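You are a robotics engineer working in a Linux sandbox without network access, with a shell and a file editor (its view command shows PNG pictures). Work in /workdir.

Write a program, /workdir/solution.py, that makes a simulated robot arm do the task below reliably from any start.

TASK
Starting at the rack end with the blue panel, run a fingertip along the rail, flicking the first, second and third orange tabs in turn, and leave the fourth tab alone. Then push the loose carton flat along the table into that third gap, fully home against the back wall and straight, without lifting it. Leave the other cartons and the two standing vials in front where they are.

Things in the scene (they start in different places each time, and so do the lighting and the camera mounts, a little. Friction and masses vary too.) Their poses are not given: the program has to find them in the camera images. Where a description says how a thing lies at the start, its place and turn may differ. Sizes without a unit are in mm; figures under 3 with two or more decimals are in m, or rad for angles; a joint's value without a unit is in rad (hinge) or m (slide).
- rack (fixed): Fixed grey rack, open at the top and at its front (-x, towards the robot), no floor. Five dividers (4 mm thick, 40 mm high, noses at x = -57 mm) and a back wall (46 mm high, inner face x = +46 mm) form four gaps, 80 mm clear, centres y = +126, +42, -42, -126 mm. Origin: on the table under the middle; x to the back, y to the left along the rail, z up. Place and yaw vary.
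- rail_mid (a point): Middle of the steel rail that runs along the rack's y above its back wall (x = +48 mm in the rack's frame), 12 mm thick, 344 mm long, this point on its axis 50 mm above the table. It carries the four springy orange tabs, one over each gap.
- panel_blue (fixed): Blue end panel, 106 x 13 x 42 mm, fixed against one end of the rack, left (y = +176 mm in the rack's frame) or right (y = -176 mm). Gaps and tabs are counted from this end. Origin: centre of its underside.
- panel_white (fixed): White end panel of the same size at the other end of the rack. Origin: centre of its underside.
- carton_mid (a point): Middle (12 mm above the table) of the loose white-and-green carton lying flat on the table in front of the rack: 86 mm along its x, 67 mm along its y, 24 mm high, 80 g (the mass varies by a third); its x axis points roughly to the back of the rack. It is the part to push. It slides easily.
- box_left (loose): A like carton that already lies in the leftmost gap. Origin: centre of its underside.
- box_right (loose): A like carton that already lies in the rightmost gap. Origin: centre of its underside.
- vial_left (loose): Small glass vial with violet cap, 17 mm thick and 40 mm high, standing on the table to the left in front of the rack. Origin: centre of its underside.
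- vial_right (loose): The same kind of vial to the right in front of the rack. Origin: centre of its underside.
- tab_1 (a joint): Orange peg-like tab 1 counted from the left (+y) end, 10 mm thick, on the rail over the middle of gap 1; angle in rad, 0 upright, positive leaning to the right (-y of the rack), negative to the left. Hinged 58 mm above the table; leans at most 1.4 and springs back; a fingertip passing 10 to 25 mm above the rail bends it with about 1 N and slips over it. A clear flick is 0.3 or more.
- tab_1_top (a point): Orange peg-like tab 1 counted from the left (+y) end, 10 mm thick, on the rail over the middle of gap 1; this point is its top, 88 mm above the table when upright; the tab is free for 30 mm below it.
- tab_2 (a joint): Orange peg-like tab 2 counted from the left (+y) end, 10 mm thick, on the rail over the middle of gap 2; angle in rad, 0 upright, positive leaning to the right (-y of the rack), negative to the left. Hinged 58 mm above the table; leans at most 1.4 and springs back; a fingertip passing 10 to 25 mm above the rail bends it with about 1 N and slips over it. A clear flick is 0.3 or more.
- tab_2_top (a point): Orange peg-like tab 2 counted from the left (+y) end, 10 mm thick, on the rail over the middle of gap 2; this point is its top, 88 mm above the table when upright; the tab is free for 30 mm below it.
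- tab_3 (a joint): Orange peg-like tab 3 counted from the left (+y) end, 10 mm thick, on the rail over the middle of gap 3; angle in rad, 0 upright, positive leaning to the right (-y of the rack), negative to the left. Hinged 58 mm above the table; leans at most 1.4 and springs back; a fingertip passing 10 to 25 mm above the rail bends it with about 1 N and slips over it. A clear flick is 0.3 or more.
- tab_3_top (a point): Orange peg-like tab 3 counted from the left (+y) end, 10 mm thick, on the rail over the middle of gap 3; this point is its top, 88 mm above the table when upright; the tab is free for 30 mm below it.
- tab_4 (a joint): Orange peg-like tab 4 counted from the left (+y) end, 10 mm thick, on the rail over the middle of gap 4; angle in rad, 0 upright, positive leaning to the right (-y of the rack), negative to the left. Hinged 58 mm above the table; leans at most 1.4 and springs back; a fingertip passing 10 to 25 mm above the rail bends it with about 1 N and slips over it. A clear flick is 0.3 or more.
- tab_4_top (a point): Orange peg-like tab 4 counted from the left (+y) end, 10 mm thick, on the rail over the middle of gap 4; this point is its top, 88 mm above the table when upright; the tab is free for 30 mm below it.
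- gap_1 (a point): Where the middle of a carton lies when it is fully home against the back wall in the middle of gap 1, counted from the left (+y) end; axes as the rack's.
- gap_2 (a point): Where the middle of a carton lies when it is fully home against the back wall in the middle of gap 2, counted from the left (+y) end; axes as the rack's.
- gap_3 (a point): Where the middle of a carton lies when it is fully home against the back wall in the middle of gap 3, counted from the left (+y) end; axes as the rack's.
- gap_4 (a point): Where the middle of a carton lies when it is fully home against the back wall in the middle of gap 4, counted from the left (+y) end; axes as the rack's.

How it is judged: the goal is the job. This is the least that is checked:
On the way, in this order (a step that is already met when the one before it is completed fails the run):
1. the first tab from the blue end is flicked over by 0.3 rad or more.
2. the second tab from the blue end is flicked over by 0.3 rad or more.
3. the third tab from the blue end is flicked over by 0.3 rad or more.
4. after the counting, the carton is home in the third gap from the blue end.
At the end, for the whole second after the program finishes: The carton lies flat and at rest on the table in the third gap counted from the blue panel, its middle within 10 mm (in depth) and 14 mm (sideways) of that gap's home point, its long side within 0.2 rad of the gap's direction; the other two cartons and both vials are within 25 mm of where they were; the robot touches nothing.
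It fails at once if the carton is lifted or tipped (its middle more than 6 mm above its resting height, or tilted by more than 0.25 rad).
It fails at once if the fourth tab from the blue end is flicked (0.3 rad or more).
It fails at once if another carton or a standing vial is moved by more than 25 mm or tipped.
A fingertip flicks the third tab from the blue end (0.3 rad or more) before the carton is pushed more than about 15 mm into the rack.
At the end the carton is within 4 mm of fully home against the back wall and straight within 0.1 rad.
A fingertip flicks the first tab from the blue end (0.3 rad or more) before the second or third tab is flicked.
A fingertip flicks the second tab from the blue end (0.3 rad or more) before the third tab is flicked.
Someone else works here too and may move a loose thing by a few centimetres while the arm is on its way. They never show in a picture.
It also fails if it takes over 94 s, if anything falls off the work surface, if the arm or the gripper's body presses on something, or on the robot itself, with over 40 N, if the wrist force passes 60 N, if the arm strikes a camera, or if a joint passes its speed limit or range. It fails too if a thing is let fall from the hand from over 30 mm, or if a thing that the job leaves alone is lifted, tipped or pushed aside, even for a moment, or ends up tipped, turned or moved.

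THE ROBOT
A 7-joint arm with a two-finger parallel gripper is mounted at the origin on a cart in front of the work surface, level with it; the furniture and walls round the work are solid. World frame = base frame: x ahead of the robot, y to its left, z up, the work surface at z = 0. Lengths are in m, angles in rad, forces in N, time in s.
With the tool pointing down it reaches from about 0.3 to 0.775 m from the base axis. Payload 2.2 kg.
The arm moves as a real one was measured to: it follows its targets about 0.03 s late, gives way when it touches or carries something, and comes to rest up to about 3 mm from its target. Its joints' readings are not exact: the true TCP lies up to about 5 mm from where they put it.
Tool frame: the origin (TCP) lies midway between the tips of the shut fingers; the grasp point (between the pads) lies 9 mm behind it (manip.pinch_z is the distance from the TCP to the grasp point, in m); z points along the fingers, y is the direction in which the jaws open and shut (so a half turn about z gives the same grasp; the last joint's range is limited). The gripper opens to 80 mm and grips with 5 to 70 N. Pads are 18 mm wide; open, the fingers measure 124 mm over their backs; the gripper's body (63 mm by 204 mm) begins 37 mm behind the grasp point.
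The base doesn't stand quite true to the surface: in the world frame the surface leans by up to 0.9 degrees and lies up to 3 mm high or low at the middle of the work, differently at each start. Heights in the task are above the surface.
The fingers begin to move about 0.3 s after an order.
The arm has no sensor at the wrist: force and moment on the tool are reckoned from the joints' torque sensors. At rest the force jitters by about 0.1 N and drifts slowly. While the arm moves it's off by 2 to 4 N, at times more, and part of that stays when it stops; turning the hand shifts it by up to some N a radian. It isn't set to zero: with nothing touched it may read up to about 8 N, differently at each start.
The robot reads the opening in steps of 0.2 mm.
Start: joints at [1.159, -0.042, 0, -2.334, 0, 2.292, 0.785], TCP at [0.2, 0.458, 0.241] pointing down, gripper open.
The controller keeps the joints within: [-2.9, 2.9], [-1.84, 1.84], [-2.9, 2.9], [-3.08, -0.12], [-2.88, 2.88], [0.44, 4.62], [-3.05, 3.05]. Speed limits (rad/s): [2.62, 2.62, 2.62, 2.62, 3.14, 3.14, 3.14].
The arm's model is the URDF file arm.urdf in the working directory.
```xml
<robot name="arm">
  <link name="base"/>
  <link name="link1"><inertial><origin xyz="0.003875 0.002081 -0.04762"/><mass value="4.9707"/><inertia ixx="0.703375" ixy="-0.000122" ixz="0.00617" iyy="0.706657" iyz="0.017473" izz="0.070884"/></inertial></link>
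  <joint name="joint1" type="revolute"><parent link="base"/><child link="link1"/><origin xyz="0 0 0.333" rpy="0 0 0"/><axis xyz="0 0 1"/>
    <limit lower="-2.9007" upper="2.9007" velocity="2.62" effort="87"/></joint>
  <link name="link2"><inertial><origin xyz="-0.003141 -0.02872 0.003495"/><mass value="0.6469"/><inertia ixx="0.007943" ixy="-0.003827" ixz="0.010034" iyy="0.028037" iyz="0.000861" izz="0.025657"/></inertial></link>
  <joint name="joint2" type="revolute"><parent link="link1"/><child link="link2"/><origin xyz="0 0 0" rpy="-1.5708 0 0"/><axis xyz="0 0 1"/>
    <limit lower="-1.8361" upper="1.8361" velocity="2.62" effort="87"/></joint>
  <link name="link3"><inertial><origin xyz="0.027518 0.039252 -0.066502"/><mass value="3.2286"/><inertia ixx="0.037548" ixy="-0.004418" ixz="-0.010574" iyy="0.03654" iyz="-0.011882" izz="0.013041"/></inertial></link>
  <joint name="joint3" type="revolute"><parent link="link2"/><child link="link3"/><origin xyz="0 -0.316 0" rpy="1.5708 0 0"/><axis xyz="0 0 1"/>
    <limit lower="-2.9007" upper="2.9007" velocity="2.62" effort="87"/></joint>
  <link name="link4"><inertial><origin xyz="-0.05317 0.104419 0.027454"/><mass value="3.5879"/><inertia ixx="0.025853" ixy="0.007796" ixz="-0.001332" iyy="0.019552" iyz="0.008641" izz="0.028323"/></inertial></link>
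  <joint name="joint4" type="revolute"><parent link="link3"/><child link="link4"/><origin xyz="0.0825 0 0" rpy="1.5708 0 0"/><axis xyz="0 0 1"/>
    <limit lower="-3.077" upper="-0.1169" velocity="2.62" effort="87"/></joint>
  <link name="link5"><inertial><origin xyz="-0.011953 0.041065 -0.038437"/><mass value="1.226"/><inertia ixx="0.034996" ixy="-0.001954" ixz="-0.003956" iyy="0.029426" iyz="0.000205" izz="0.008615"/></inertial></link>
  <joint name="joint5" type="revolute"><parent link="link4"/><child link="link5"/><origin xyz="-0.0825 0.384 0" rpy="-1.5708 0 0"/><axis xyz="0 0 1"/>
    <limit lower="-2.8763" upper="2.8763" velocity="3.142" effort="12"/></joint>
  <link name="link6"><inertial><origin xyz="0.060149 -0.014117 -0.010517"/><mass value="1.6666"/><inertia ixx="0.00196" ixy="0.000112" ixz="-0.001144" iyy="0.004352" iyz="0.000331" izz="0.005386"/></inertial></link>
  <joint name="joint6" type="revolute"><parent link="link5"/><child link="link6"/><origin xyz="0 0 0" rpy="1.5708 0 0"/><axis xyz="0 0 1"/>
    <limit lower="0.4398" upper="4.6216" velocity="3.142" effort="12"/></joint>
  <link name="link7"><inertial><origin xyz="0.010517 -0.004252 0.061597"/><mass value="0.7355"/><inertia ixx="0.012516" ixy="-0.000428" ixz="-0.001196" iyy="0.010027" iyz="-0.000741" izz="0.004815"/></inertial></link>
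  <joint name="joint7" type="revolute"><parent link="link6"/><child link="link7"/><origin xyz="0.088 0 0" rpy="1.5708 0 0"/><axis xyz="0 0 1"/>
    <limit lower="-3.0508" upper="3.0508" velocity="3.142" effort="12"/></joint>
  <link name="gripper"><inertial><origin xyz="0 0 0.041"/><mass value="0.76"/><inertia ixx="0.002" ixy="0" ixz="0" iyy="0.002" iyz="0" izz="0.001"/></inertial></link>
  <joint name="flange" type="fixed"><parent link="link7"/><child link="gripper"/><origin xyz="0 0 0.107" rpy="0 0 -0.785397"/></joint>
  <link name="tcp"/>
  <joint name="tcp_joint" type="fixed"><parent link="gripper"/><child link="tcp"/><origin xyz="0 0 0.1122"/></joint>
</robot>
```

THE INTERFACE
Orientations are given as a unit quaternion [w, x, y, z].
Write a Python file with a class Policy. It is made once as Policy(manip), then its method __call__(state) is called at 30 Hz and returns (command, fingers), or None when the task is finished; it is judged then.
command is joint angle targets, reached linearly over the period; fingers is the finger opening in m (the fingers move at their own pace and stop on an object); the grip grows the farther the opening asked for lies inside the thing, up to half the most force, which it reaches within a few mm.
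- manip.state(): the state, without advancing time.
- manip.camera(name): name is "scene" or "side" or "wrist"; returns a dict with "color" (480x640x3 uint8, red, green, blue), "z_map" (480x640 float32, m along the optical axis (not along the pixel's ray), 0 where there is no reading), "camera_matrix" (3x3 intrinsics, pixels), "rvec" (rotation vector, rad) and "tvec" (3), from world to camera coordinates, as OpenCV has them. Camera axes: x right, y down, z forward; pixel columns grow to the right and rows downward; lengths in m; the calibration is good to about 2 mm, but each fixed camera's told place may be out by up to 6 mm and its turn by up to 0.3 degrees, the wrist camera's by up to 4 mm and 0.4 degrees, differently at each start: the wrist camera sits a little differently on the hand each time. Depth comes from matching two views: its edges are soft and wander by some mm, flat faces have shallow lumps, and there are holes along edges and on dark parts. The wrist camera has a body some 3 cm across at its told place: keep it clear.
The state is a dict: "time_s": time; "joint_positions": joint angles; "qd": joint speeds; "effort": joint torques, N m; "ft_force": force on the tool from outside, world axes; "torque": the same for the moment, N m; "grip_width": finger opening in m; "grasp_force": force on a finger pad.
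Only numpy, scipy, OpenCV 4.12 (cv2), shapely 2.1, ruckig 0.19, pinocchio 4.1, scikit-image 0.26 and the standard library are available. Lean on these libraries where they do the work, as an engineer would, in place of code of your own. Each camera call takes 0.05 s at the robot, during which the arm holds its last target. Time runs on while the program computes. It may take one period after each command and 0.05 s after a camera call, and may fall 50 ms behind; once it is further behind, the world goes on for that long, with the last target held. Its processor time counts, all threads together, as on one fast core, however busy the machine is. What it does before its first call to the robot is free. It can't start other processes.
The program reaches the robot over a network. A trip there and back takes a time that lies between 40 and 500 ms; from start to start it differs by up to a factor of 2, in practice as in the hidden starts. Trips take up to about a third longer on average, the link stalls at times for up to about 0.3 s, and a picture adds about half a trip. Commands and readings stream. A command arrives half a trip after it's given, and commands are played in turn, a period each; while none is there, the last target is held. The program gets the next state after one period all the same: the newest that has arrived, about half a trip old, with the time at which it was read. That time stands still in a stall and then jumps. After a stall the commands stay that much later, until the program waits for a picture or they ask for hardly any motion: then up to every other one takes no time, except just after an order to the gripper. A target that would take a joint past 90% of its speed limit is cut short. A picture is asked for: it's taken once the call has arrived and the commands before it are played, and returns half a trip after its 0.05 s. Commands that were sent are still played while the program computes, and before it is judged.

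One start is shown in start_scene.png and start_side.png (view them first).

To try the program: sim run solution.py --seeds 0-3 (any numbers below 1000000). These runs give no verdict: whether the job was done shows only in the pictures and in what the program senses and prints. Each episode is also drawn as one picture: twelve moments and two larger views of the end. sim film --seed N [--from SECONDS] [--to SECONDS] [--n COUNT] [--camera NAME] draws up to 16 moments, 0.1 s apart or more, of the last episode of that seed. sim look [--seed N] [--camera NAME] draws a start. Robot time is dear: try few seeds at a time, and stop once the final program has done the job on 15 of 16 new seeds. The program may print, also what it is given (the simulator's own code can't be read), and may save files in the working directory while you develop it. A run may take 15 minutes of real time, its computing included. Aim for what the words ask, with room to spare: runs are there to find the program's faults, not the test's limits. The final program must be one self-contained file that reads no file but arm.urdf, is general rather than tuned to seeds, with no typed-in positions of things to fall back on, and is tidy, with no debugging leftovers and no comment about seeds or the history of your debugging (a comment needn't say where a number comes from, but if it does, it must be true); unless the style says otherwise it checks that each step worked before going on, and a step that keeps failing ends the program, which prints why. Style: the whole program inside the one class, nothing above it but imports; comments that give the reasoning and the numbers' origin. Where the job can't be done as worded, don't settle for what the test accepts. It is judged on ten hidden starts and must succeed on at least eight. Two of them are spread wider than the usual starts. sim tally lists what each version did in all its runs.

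View /workdir/start_scene.png

View /workdir/start_side.png

```bash
cd /workdir; ls -la; sim --help; nproc; python -V; cat arm.urdf | head -50
```

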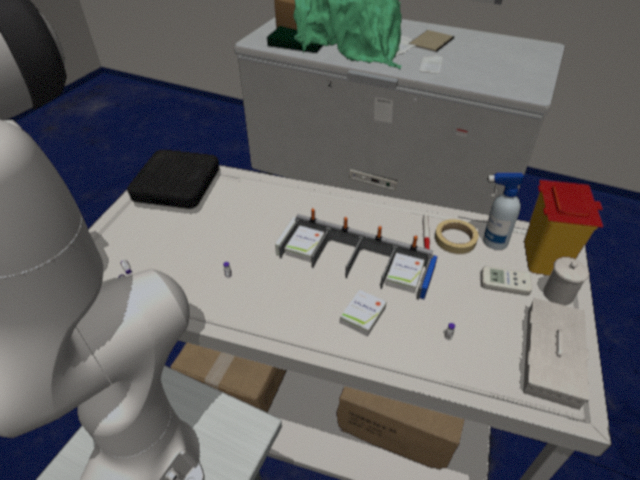

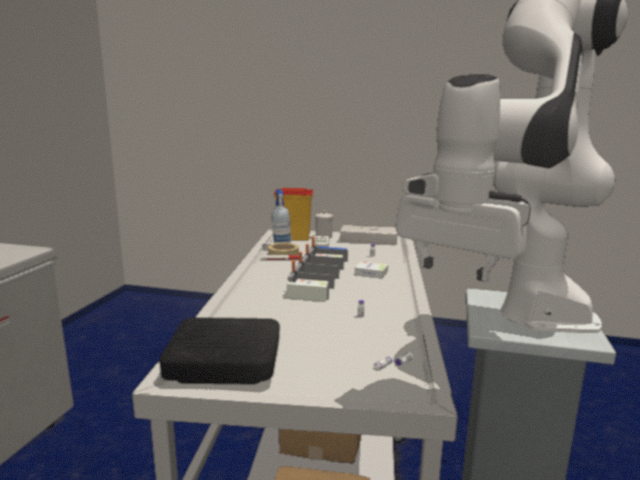

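```text
total 932
drwxr-xr-x  3 agent agent   4096 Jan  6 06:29 .
drwxr-xr-x 23 root  root    4096 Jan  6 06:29 ..
-rw-r--r--  1 agent agent   3568 Jan  1  1970 arm.urdf
drwxr-xr-x  2 agent agent   4096 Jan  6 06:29 pics
-rw-r--r--  1 agent agent 463552 Jan  1  1970 start_scene.png
-rw-r--r--  1 agent agent 469453 Jan  1  1970 start_side.png
usage: sim [-h] {run,look,film,tally} ...

positional arguments:
  {run,look,film,tally}

options:
  -h, --help            show this help message and exit
4
Python 3.13.15
<robot name="arm">
  <link name="base"/>
  <link name="link1"><inertial><origin xyz="0.003875 0.002081 -0.04762"/><mass value="4.9707"/><inertia ixx="0.703375" ixy="-0.000122" ixz="0.00617" iyy="0.706657" iyz="0.017473" izz="0.070884"/></inertial></link>
  <joint name="joint1" type="revolute"><parent link="base"/><child link="link1"/><origin xyz="0 0 0.333" rpy="0 0 0"/><axis xyz="0 0 1"/>
    <limit lower="-2.9007" upper="2.9007" velocity="2.62" effort="87"/></joint>
  <link name="link2"><inertial><origin xyz="-0.003141 -0.02872 0.003495"/><mass value="0.6469"/><inertia ixx="0.007943" ixy="-0.003827" ixz="0.010034" iyy="0.028037" iyz="0.000861" izz="0.025657"/></inertial></link>
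  <joint name="joint2" type="revolute"><parent link="link1"/><child link="link2"/><origin xyz="0 0 0" rpy="-1.5708 0 0"/><axis xyz="0 0 1"/>
    <limit lower="-1.8361" upper="1.8361" velocity="2.62" effort="87"/></joint>
  <link name="link3"><inertial><origin xyz="0.027518 0.039252 -0.066502"/><mass value="3.2286"/><inertia ixx="0.037548" ixy="-0.004418" ixz="-0.010574" iyy="0.03654" iyz="-0.011882" izz="0.013041"/></inertial></link>
  <joint name="joint3" type="revolute"><parent link="link2"/><child link="link3"/><origin xyz="0 -0.316 0" rpy="1.5708 0 0"/><axis xyz="0 0 1"/>
    <limit lower="-2.9007" upper="2.9007" velocity="2.62" effort="87"/></joint>
  <link name="link4"><inertial><origin xyz="-0.05317 0.104419 0.027454"/><mass value="3.5879"/><inertia ixx="0.025853" ixy="0.007796" ixz="-0.001332" iyy="0.019552" iyz="0.008641" izz="0.028323"/></inertial></link>
  <joint name="joint4" type="revolute"><parent link="link3"/><child link="link4"/><origin xyz="0.0825 0 0" rpy="1.5708 0 0"/><axis xyz="0 0 1"/>
    <limit lower="-3.077" upper="-0.1169" velocity="2.62" effort="87"/></joint>
  <link name="link5"><inertial><origin xyz="-0.011953 0.041065 -0.038437"/><mass value="1.226"/><inertia ixx="0.034996" ixy="-0.001954" ixz="-0.003956" iyy="0.029426" iyz="0.000205" izz="0.008615"/></inertial></link>
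  <joint name="joint5" type="revolute"><parent link="link4"/><child link="link5"/><origin xyz="-0.0825 0.384 0" rpy="-1.5708 0 0"/><axis xyz="0 0 1"/>
    <limit lower="-2.8763" upper="2.8763" velocity="3.142" effort="12"/></joint>
  <link name="link6"><inertial><origin xyz="0.060149 -0.014117 -0.010517"/><mass value="1.6666"/><inertia ixx="0.00196" ixy="0.000112" ixz="-0.001144" iyy="0.004352" iyz="0.000331" izz="0.005386"/></inertial></link>
  <joint name="joint6" type="revolute"><parent link="link5"/><child link="link6"/><origin xyz="0 0 0" rpy="1.5708 0 0"/><axis xyz="0 0 1"/>
    <limit lower="0.4398" upper="4.6216" velocity="3.142" effort="12"/></joint>
  <link name="link7"><inertial><origin xyz="0.010517 -0.004252 0.061597"/><mass value="0.7355"/><inertia ixx="0.012516" ixy="-0.000428" ixz="-0.001196" iyy="0.010027" iyz="-0.000741" izz="0.004815"/></inertial></link>
  <joint name="joint7" type="revolute"><parent link="link6"/><child link="link7"/><origin xyz="0.088 0 0" rpy="1.5708 0 0"/><axis xyz="0 0 1"/>
    <limit lower="-3.0508" upper="3.0508" velocity="3.142" effort="12"/></joint>
  <link name="gripper"><inertial><origin xyz="0 0 0.041"/><mass value="0.76"/><inertia ixx="0.002" ixy="0" ixz="0" iyy="0.002" iyz="0" izz="0.001"/></inertial></link>
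  <joint name="flange" type="fixed"><parent link="link7"/><child link="gripper"/><origin xyz="0 0 0.107" rpy="0 0 -0.785397"/></joint>
  <link name="tcp"/>
  <joint name="tcp_joint" type="fixed"><parent link="gripper"/><child link="tcp"/><origin xyz="0 0 0.1122"/></joint>
</robot>
```

```bash
cd /workdir; for c in run look film tally; do sim $c -h; done; ls pics; for s in 1 2 3 4 5 6; do sim look --seed $s --camera scene; done; sim look --seed 1 --camera wrist
```

```text
usage: sim run [-h] [--seeds SEEDS] [--film] program

positional arguments:
  program

options:
  -h, --help     show this help message and exit
  --seeds SEEDS
  --film
usage: sim look [-h] [--seed SEED] [--camera CAMERA]

options:
  -h, --help       show this help message and exit
  --seed SEED
  --camera CAMERA
usage: sim film [-h] [--seed SEED] [--from START] [--to STOP] [--n N]
                [--camera CAMERA]

options:
  -h, --help       show this help message and exit
  --seed SEED
  --from START
  --to STOP
  --n N
  --camera CAMERA
usage: sim tally [-h] [program]

positional arguments:
  program

options:
  -h, --help  show this help message and exit
picture: /workdir/pics/look_1.png
picture: /workdir/pics/look_2.png
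picture: /workdir/pics/look_3.png
picture: /workdir/pics/look_4.png
picture: /workdir/pics/look_5.png
picture: /workdir/pics/look_6.png
picture: /workdir/pics/look_7.png
```

```bash
cd /workdir; for s in 7 8 9 10 11 12; do sim look --seed $s --camera scene; done; python -c "
import cv2,numpy as np
I=[cv2.imread(f'pics/look_{i}.png') for i in [1,2,3,4,5,6,8,9,10,11,12,13]]
print(I[0].shape)
I=[i[100:440,60:640] for i in I]
cv2.imwrite('m.png',np.vstack([np.hstack(I[k:k+3]) for k in range(0,12,3)]))"
```

View /workdir/m.png

View /workdir/pics/look_7.png

```text
picture: /workdir/pics/look_8.png
picture: /workdir/pics/look_9.png
picture: /workdir/pics/look_10.png
picture: /workdir/pics/look_11.png
picture: /workdir/pics/look_12.png
picture: /workdir/pics/look_13.png
(480, 640, 3)
```

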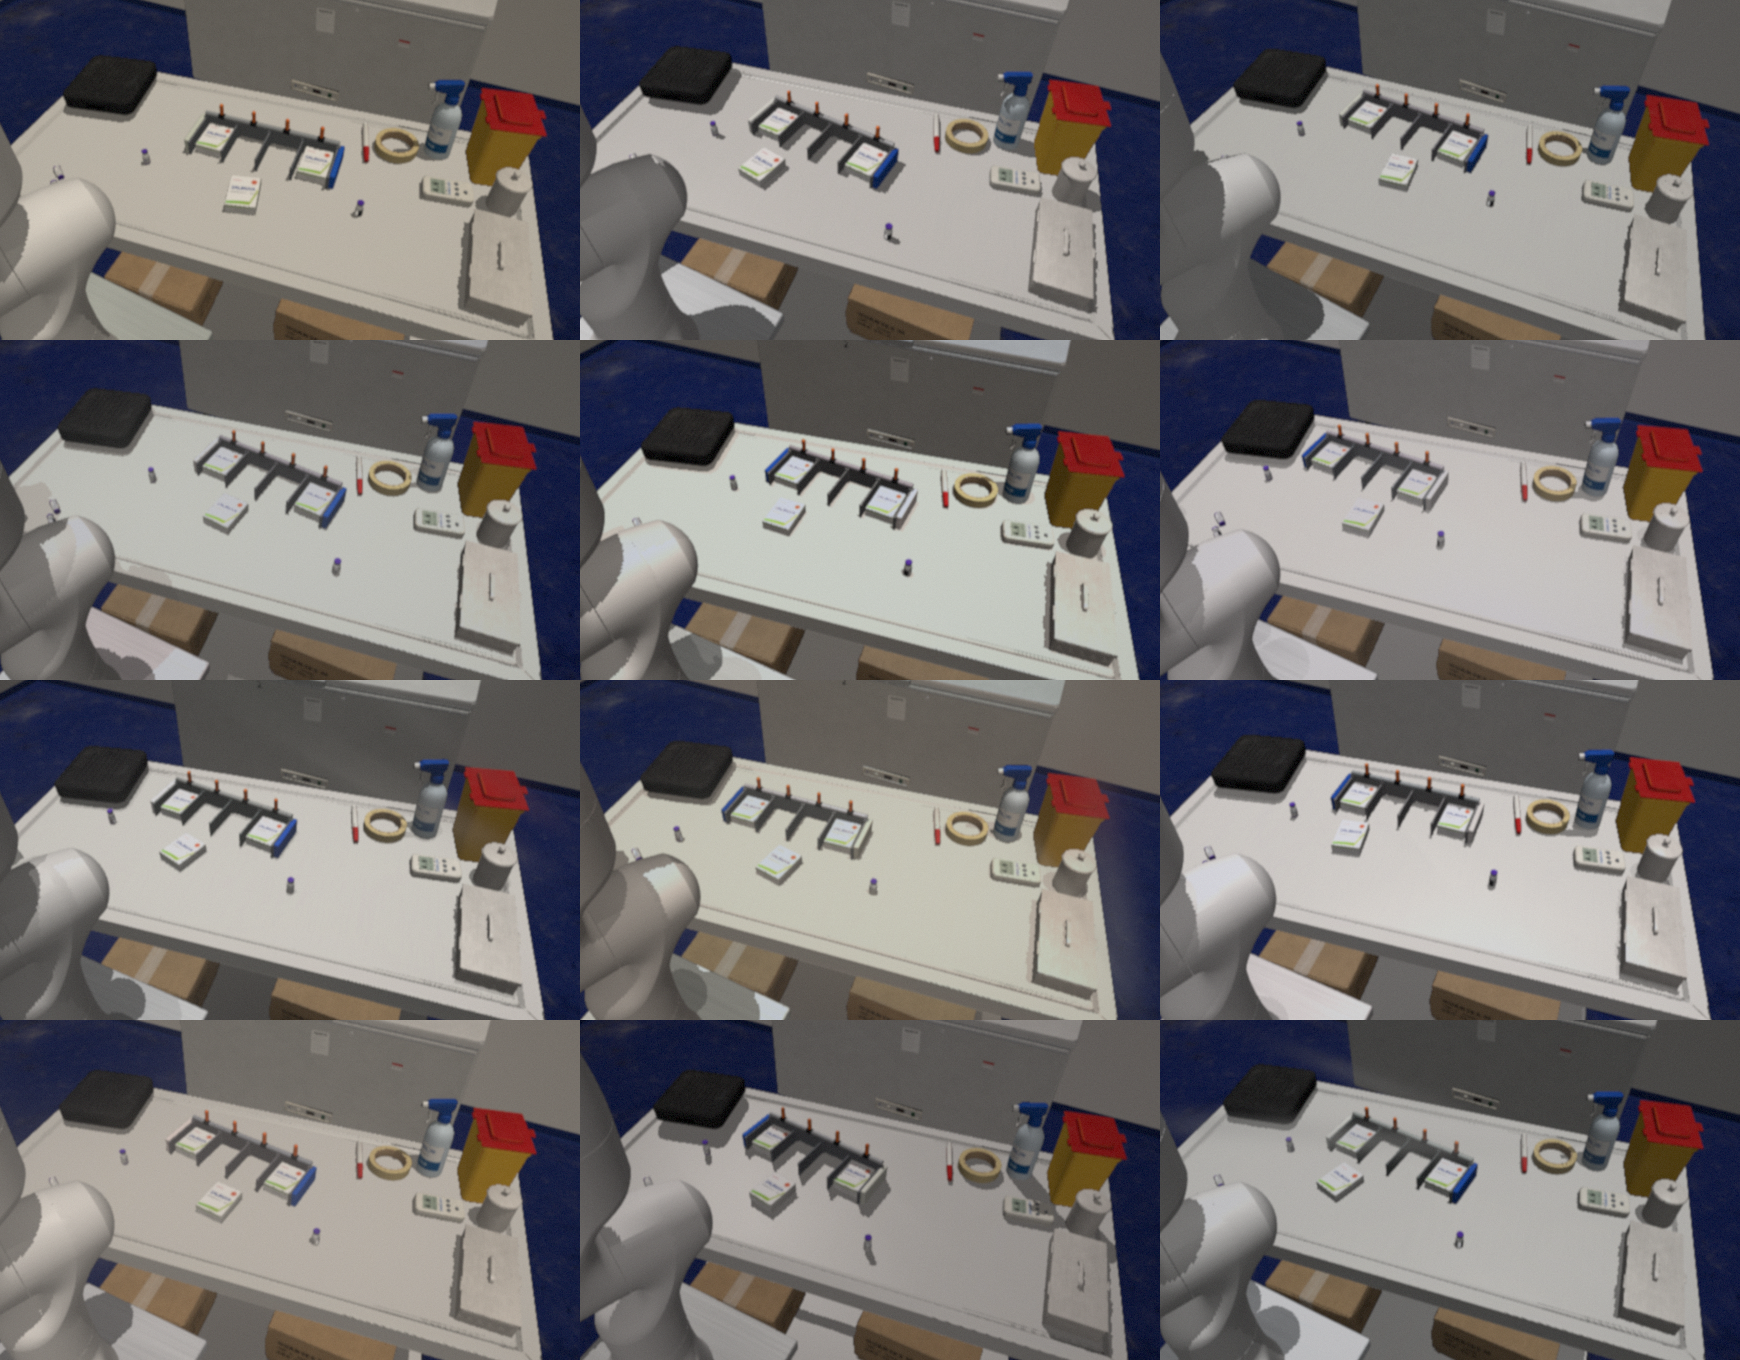

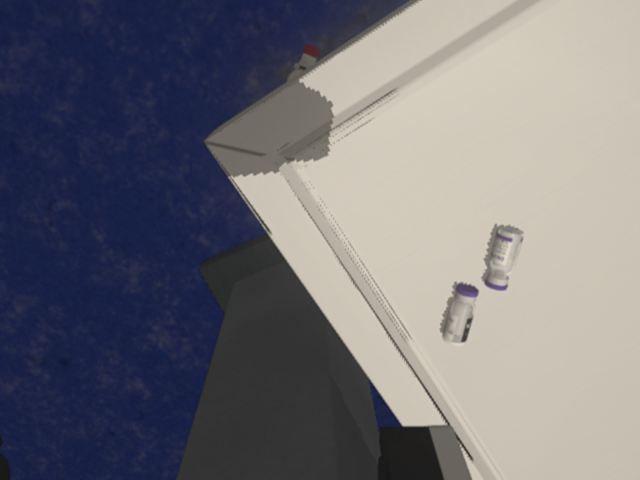

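```bash
cd /workdir; mkdir -p d; cat > probe.py <<'E'
import numpy as np, pinocchio as pin, cv2, pickle, time
class Policy:
    def __init__(s, manip):
        s.m=manip; s.model=pin.buildModelFromUrdf('arm.urdf'); s.data=s.model.createData(); s.f=s.model.getFrameId('tcp')
        s.g=s.run(); s.log=[]; s.tr=[]
    def fk(s,q):
        pin.framesForwardKinematics(s.model,s.data,q); return s.data.oMf[s.f].copy()
    def ik(s,p,R,q):
        q=q.copy()
        for i in range(100):
            T=s.fk(q); e=np.r_[p-T.translation,pin.log3(R@T.rotation.T)]
            J=pin.computeFrameJacobian(s.model,s.data,q,s.f,pin.LOCAL_WORLD_ALIGNED)
            J[:,2]=0
            q+=np.clip(J.T@np.linalg.solve(J@J.T+1e-5*np.eye(6),e),-.2,.2)
        return q
    def __call__(s,st):
        s.st=st; s.tr.append(st)
        return next(s.g,None)
    def go(s,p,yaw,T,w):
        R=pin.rpy.rpyToMatrix(np.pi,0,yaw); q1=s.ik(np.array(p),R,s.q); q0=s.q
        n=int(T*30)
        for i in range(1,n+1):
            u=i/n; u=u**3*(10-15*u+6*u*u); s.q=q0+(q1-q0)*u; yield s.q,w
        for i in range(20): yield s.q,w
    def snap(s,names):
        for n in names:
            t=s.m.state()['time_s']
            c=s.m.camera(n); st=s.m.state(); s.log.append((n,c,st,s.q.copy()))
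            R=cv2.Rodrigues(np.array(c['rvec']))[0]; C=-R.T@np.ravel(c['tvec']); T=s.fk(np.array(st['joint_positions']))
            print(n,t,st['time_s'],C.round(4),'tcp',T.translation.round(4),'cmd',s.fk(s.q).translation.round(4),st['ft_force'])
            if n=='wrist': print((T.rotation.T@(C-T.translation)).round(4),(T.rotation.T@R.T).round(3),c['camera_matrix'])
    def run(s):
        s.q=np.array(s.st['joint_positions']); print(s.st, s.fk(s.q), s.m.pinch_z)
        s.snap(['scene','side'])
        yield from s.go([.45,0,.30],0,3,0.)
        s.snap(['wrist','scene'])
        yield from s.go([.45,0,.18],0,1.5,0.)
        s.snap(['wrist'])
        yield from s.go([.40,0,.08],0,1.5,0.04)
        s.snap(['wrist','scene','side'])
        pickle.dump((s.log,s.tr),open('d/p_%d.pkl'%(time.time()*10%1e6),'wb'))
E
sim run probe.py --seeds 1-2; ls d
```

```text
seed 1: ran (12.08 s)
  peaks (forces smoothed over 0.04 s; joint_speed as a share of its limit): {'wrist_N': 0.97, 'joint_speed': 0.29}
  printed:
    {'time_s': 0.0, 'joint_positions': array([ 1.15875096e+00, -4.24400469e-02,  1.01166160e-04, -2.33648363e+00,
            4.33071463e-05,  2.29217974e+00,  7.85412442e-01]), 'qd': array([-0.00068851, -0.00018456,  0.00094583,  0.00053613,  0.00065758,
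            0.00069106,  0.00018772]), 'effort': array([  0.37576187, -27.35639411,   0.35405949,  23.08809468,
             0.41475328,   3.12759649,  -0.0514472 ]), 'ft_force': array([-0.25052581, -2.96815881, -0.75478377]), 'torque': array([-0.11997334,  0.04052833, -0.14353232]), 'grasp_force': 0.0, 'grip_width': 0.080442}   R =
        0.400431     0.916327 -0.000778861
        0.916325    -0.400432  -0.00169369
     -0.00186385 -3.54845e-05    -0.999998
      p =  0.19982 0.457332 0.240559
     0.0088
    scene 0.0 0.2333 [-0.1483 -0.406   0.8058] tcp [0.1998 0.4573 0.2406] cmd [0.1998 0.4573 0.2406] [-0.25329088 -3.07432114 -0.71439524]
    side 0.2333 0.5417 [0.2312 1.2935 0.5047] tcp [0.1998 0.4573 0.2406] cmd [0.1998 0.4573 0.2406] [-0.20991435 -2.81612149 -0.78728741]
    wrist 4.2333 4.5917 [ 0.5311 -0.0229  0.3897] tcp [0.4508 0.     0.2988] cmd [0.45 0.   0.3 ] [-5.04227443 -0.71471551 -2.10353195]
    [ 0.0803  0.0227 -0.0909] [[ 0.    -0.929 -0.37 ]
     [ 1.     0.    -0.   ]
     [ 0.    -0.37   0.929]] [[538.88248173   0.         313.62215243]
     [  0.         538.88248173 249.17008824]
     [  0.           0.           1.        ]]
    scene 4.5917 4.95 [-0.1483 -0.406   0.8058] tcp [0.4508 0.     0.2988] cmd [0.45 0.   0.3 ] [-4.96873386 -0.84107637 -1.87134686]
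    wrist 7.1083 7.45 [ 0.5299 -0.0229  0.2705] tcp [ 4.495e-01 -1.000e-04  1.798e-01] cmd [ 0.45 -0.    0.18] [-5.52058508 -1.86290862 -0.92200662]
    [ 0.0803  0.0227 -0.0909] [[ 0.    -0.929 -0.37 ]
     [ 1.     0.     0.   ]
     [ 0.    -0.37   0.929]] [[538.88248173   0.         313.62215243]
     [  0.         538.88248173 249.17008824]
     [  0.           0.           1.        ]]
    wrist 9.65 9.975 [ 0.48   -0.023   0.1708] tcp [ 3.996e-01 -2.000e-04  8.000e-02] cmd [0.4  0.   0.08] [-5.72047327 -2.65760645 -0.42094103]
    [ 0.0803  0.0227 -0.0909] [[ 0.    -0.929 -0.37 ]
     [ 1.     0.    -0.   ]
     [ 0.    -0.37   0.929]] [[538.88248173   0.         313.62215243]
     [  0.         538.88248173 249.17008824]
     [  0.           0.           1.        ]]
    scene 9.975 10.3333 [-0.1483 -0.406   0.8058] tcp [ 3.996e-01 -2.000e-04  8.000e-02] cmd [0.4  0.   0.08] [-5.74989866 -2.71433484 -0.51385188]
    side 10.3333 10.6917 [0.2312 1.2935 0.5047] tcp [ 3.996e-01 -2.000e-04  8.010e-02] cmd [0.4  0.   0.08] [-5.70551573 -2.79117478 -0.43112352]
seed 2: ran (11.13 s)
  peaks (forces smoothed over 0.04 s; joint_speed as a share of its limit): {'wrist_N': 0.84, 'joint_speed': 0.29}
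  printed:
    {'time_s': 0.0, 'joint_positions': array([ 1.15873877e+00, -4.24388053e-02,  1.07276988e-04, -2.33646990e+00,
            2.73501124e-05,  2.29219077e+00,  7.85420948e-01]), 'qd': array([ 0.00049888,  0.00033356,  0.00045772, -0.00067429,  0.000203  ,
            0.00023068,  0.00028771]), 'effort': array([-2.38810258e-02, -2.86291641e+01, -5.92961931e-02,  2.27758976e+01,
            3.00921625e-01,  2.81857496e+00,  6.32338963e-02]), 'ft_force': array([-0.15565559, -0.05108201, -2.74355276]), 'torque': array([ 0.1072054 ,  0.1798737 , -0.01146292]), 'grasp_force': 0.0, 'grip_width': 0.080442}   R =
        0.400435     0.916325 -0.000758232
        0.916323    -0.400436  -0.00167702
     -0.00184032 -2.32479e-05    -0.999998
      p = 0.199828 0.457338 0.240565
     0.0088
    scene 0.0 0.2417 [-0.1813 -0.4336  0.7967] tcp [0.1998 0.4573 0.2406] cmd [0.1998 0.4573 0.2406] [-0.05711622 -0.08244092 -2.75002849]
    side 0.2417 0.4667 [0.2287 1.2828 0.5098] tcp [0.1998 0.4573 0.2406] cmd [0.1998 0.4573 0.2406] [-0.03798187 -0.20211269 -2.74605493]
    wrist 4.1333 4.3583 [ 0.5311 -0.0229  0.3897] tcp [0.4508 0.     0.2988] cmd [ 0.45 -0.    0.3 ] [-0.06073961 -2.86188267 -1.72966869]
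    [ 0.0803  0.0227 -0.0909] [[ 0.    -0.929 -0.37 ]
     [ 1.     0.    -0.   ]
     [ 0.    -0.37   0.929]] [[538.88248173   0.         313.62215243]
     [  0.         538.88248173 249.17008824]
     [  0.           0.           1.        ]]
    scene 4.3583 4.5583 [-0.1813 -0.4336  0.7967] tcp [ 0.4508 -0.      0.2988] cmd [ 0.45 -0.    0.3 ] [-0.11033431 -2.81675681 -1.64881235]
    wrist 6.7333 6.95 [ 0.5299 -0.0229  0.2704] tcp [ 4.495e-01 -1.000e-04  1.797e-01] cmd [0.45 0.   0.18] [-1.93388317 -1.11787668 -2.21012203]
    [ 0.0803  0.0227 -0.0909] [[ 0.    -0.929 -0.37 ]
     [ 1.     0.    -0.   ]
     [ 0.    -0.37   0.929]] [[538.88248173   0.         313.62215243]
     [  0.         538.88248173 249.17008824]
     [  0.           0.           1.        ]]
    wrist 9.125 9.35 [ 0.48   -0.023   0.1708] tcp [ 3.996e-01 -2.000e-04  8.000e-02] cmd [ 0.4  -0.    0.08] [-0.94818137 -2.27255592 -3.14940398]
    [ 0.0803  0.0227 -0.0909] [[ 0.    -0.929 -0.37 ]
     [ 1.     0.    -0.   ]
     [ 0.    -0.37   0.929]] [[538.88248173   0.         313.62215243]
     [  0.         538.88248173 249.17008824]
     [  0.           0.           1.        ]]
    scene 9.35 9.5583 [-0.1813 -0.4336  0.7967] tcp [ 3.996e-01 -2.000e-04  8.000e-02] cmd [ 0.4  -0.    0.08] [-1.09831986 -2.45139559 -2.9974933 ]
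    side 9.5583 9.7833 [0.2287 1.2828 0.5098] tcp [ 3.996e-01 -2.000e-04  8.000e-02] cmd [ 0.4  -0.    0.08] [-1.06119418 -2.3459628  -3.00364294]
seed 1 drawn, picture: /workdir/pics/film_2_1.png
seed 2 drawn, picture: /workdir/pics/film_2_2.png
2 run
p_170921.pkl
p_170926.pkl
```

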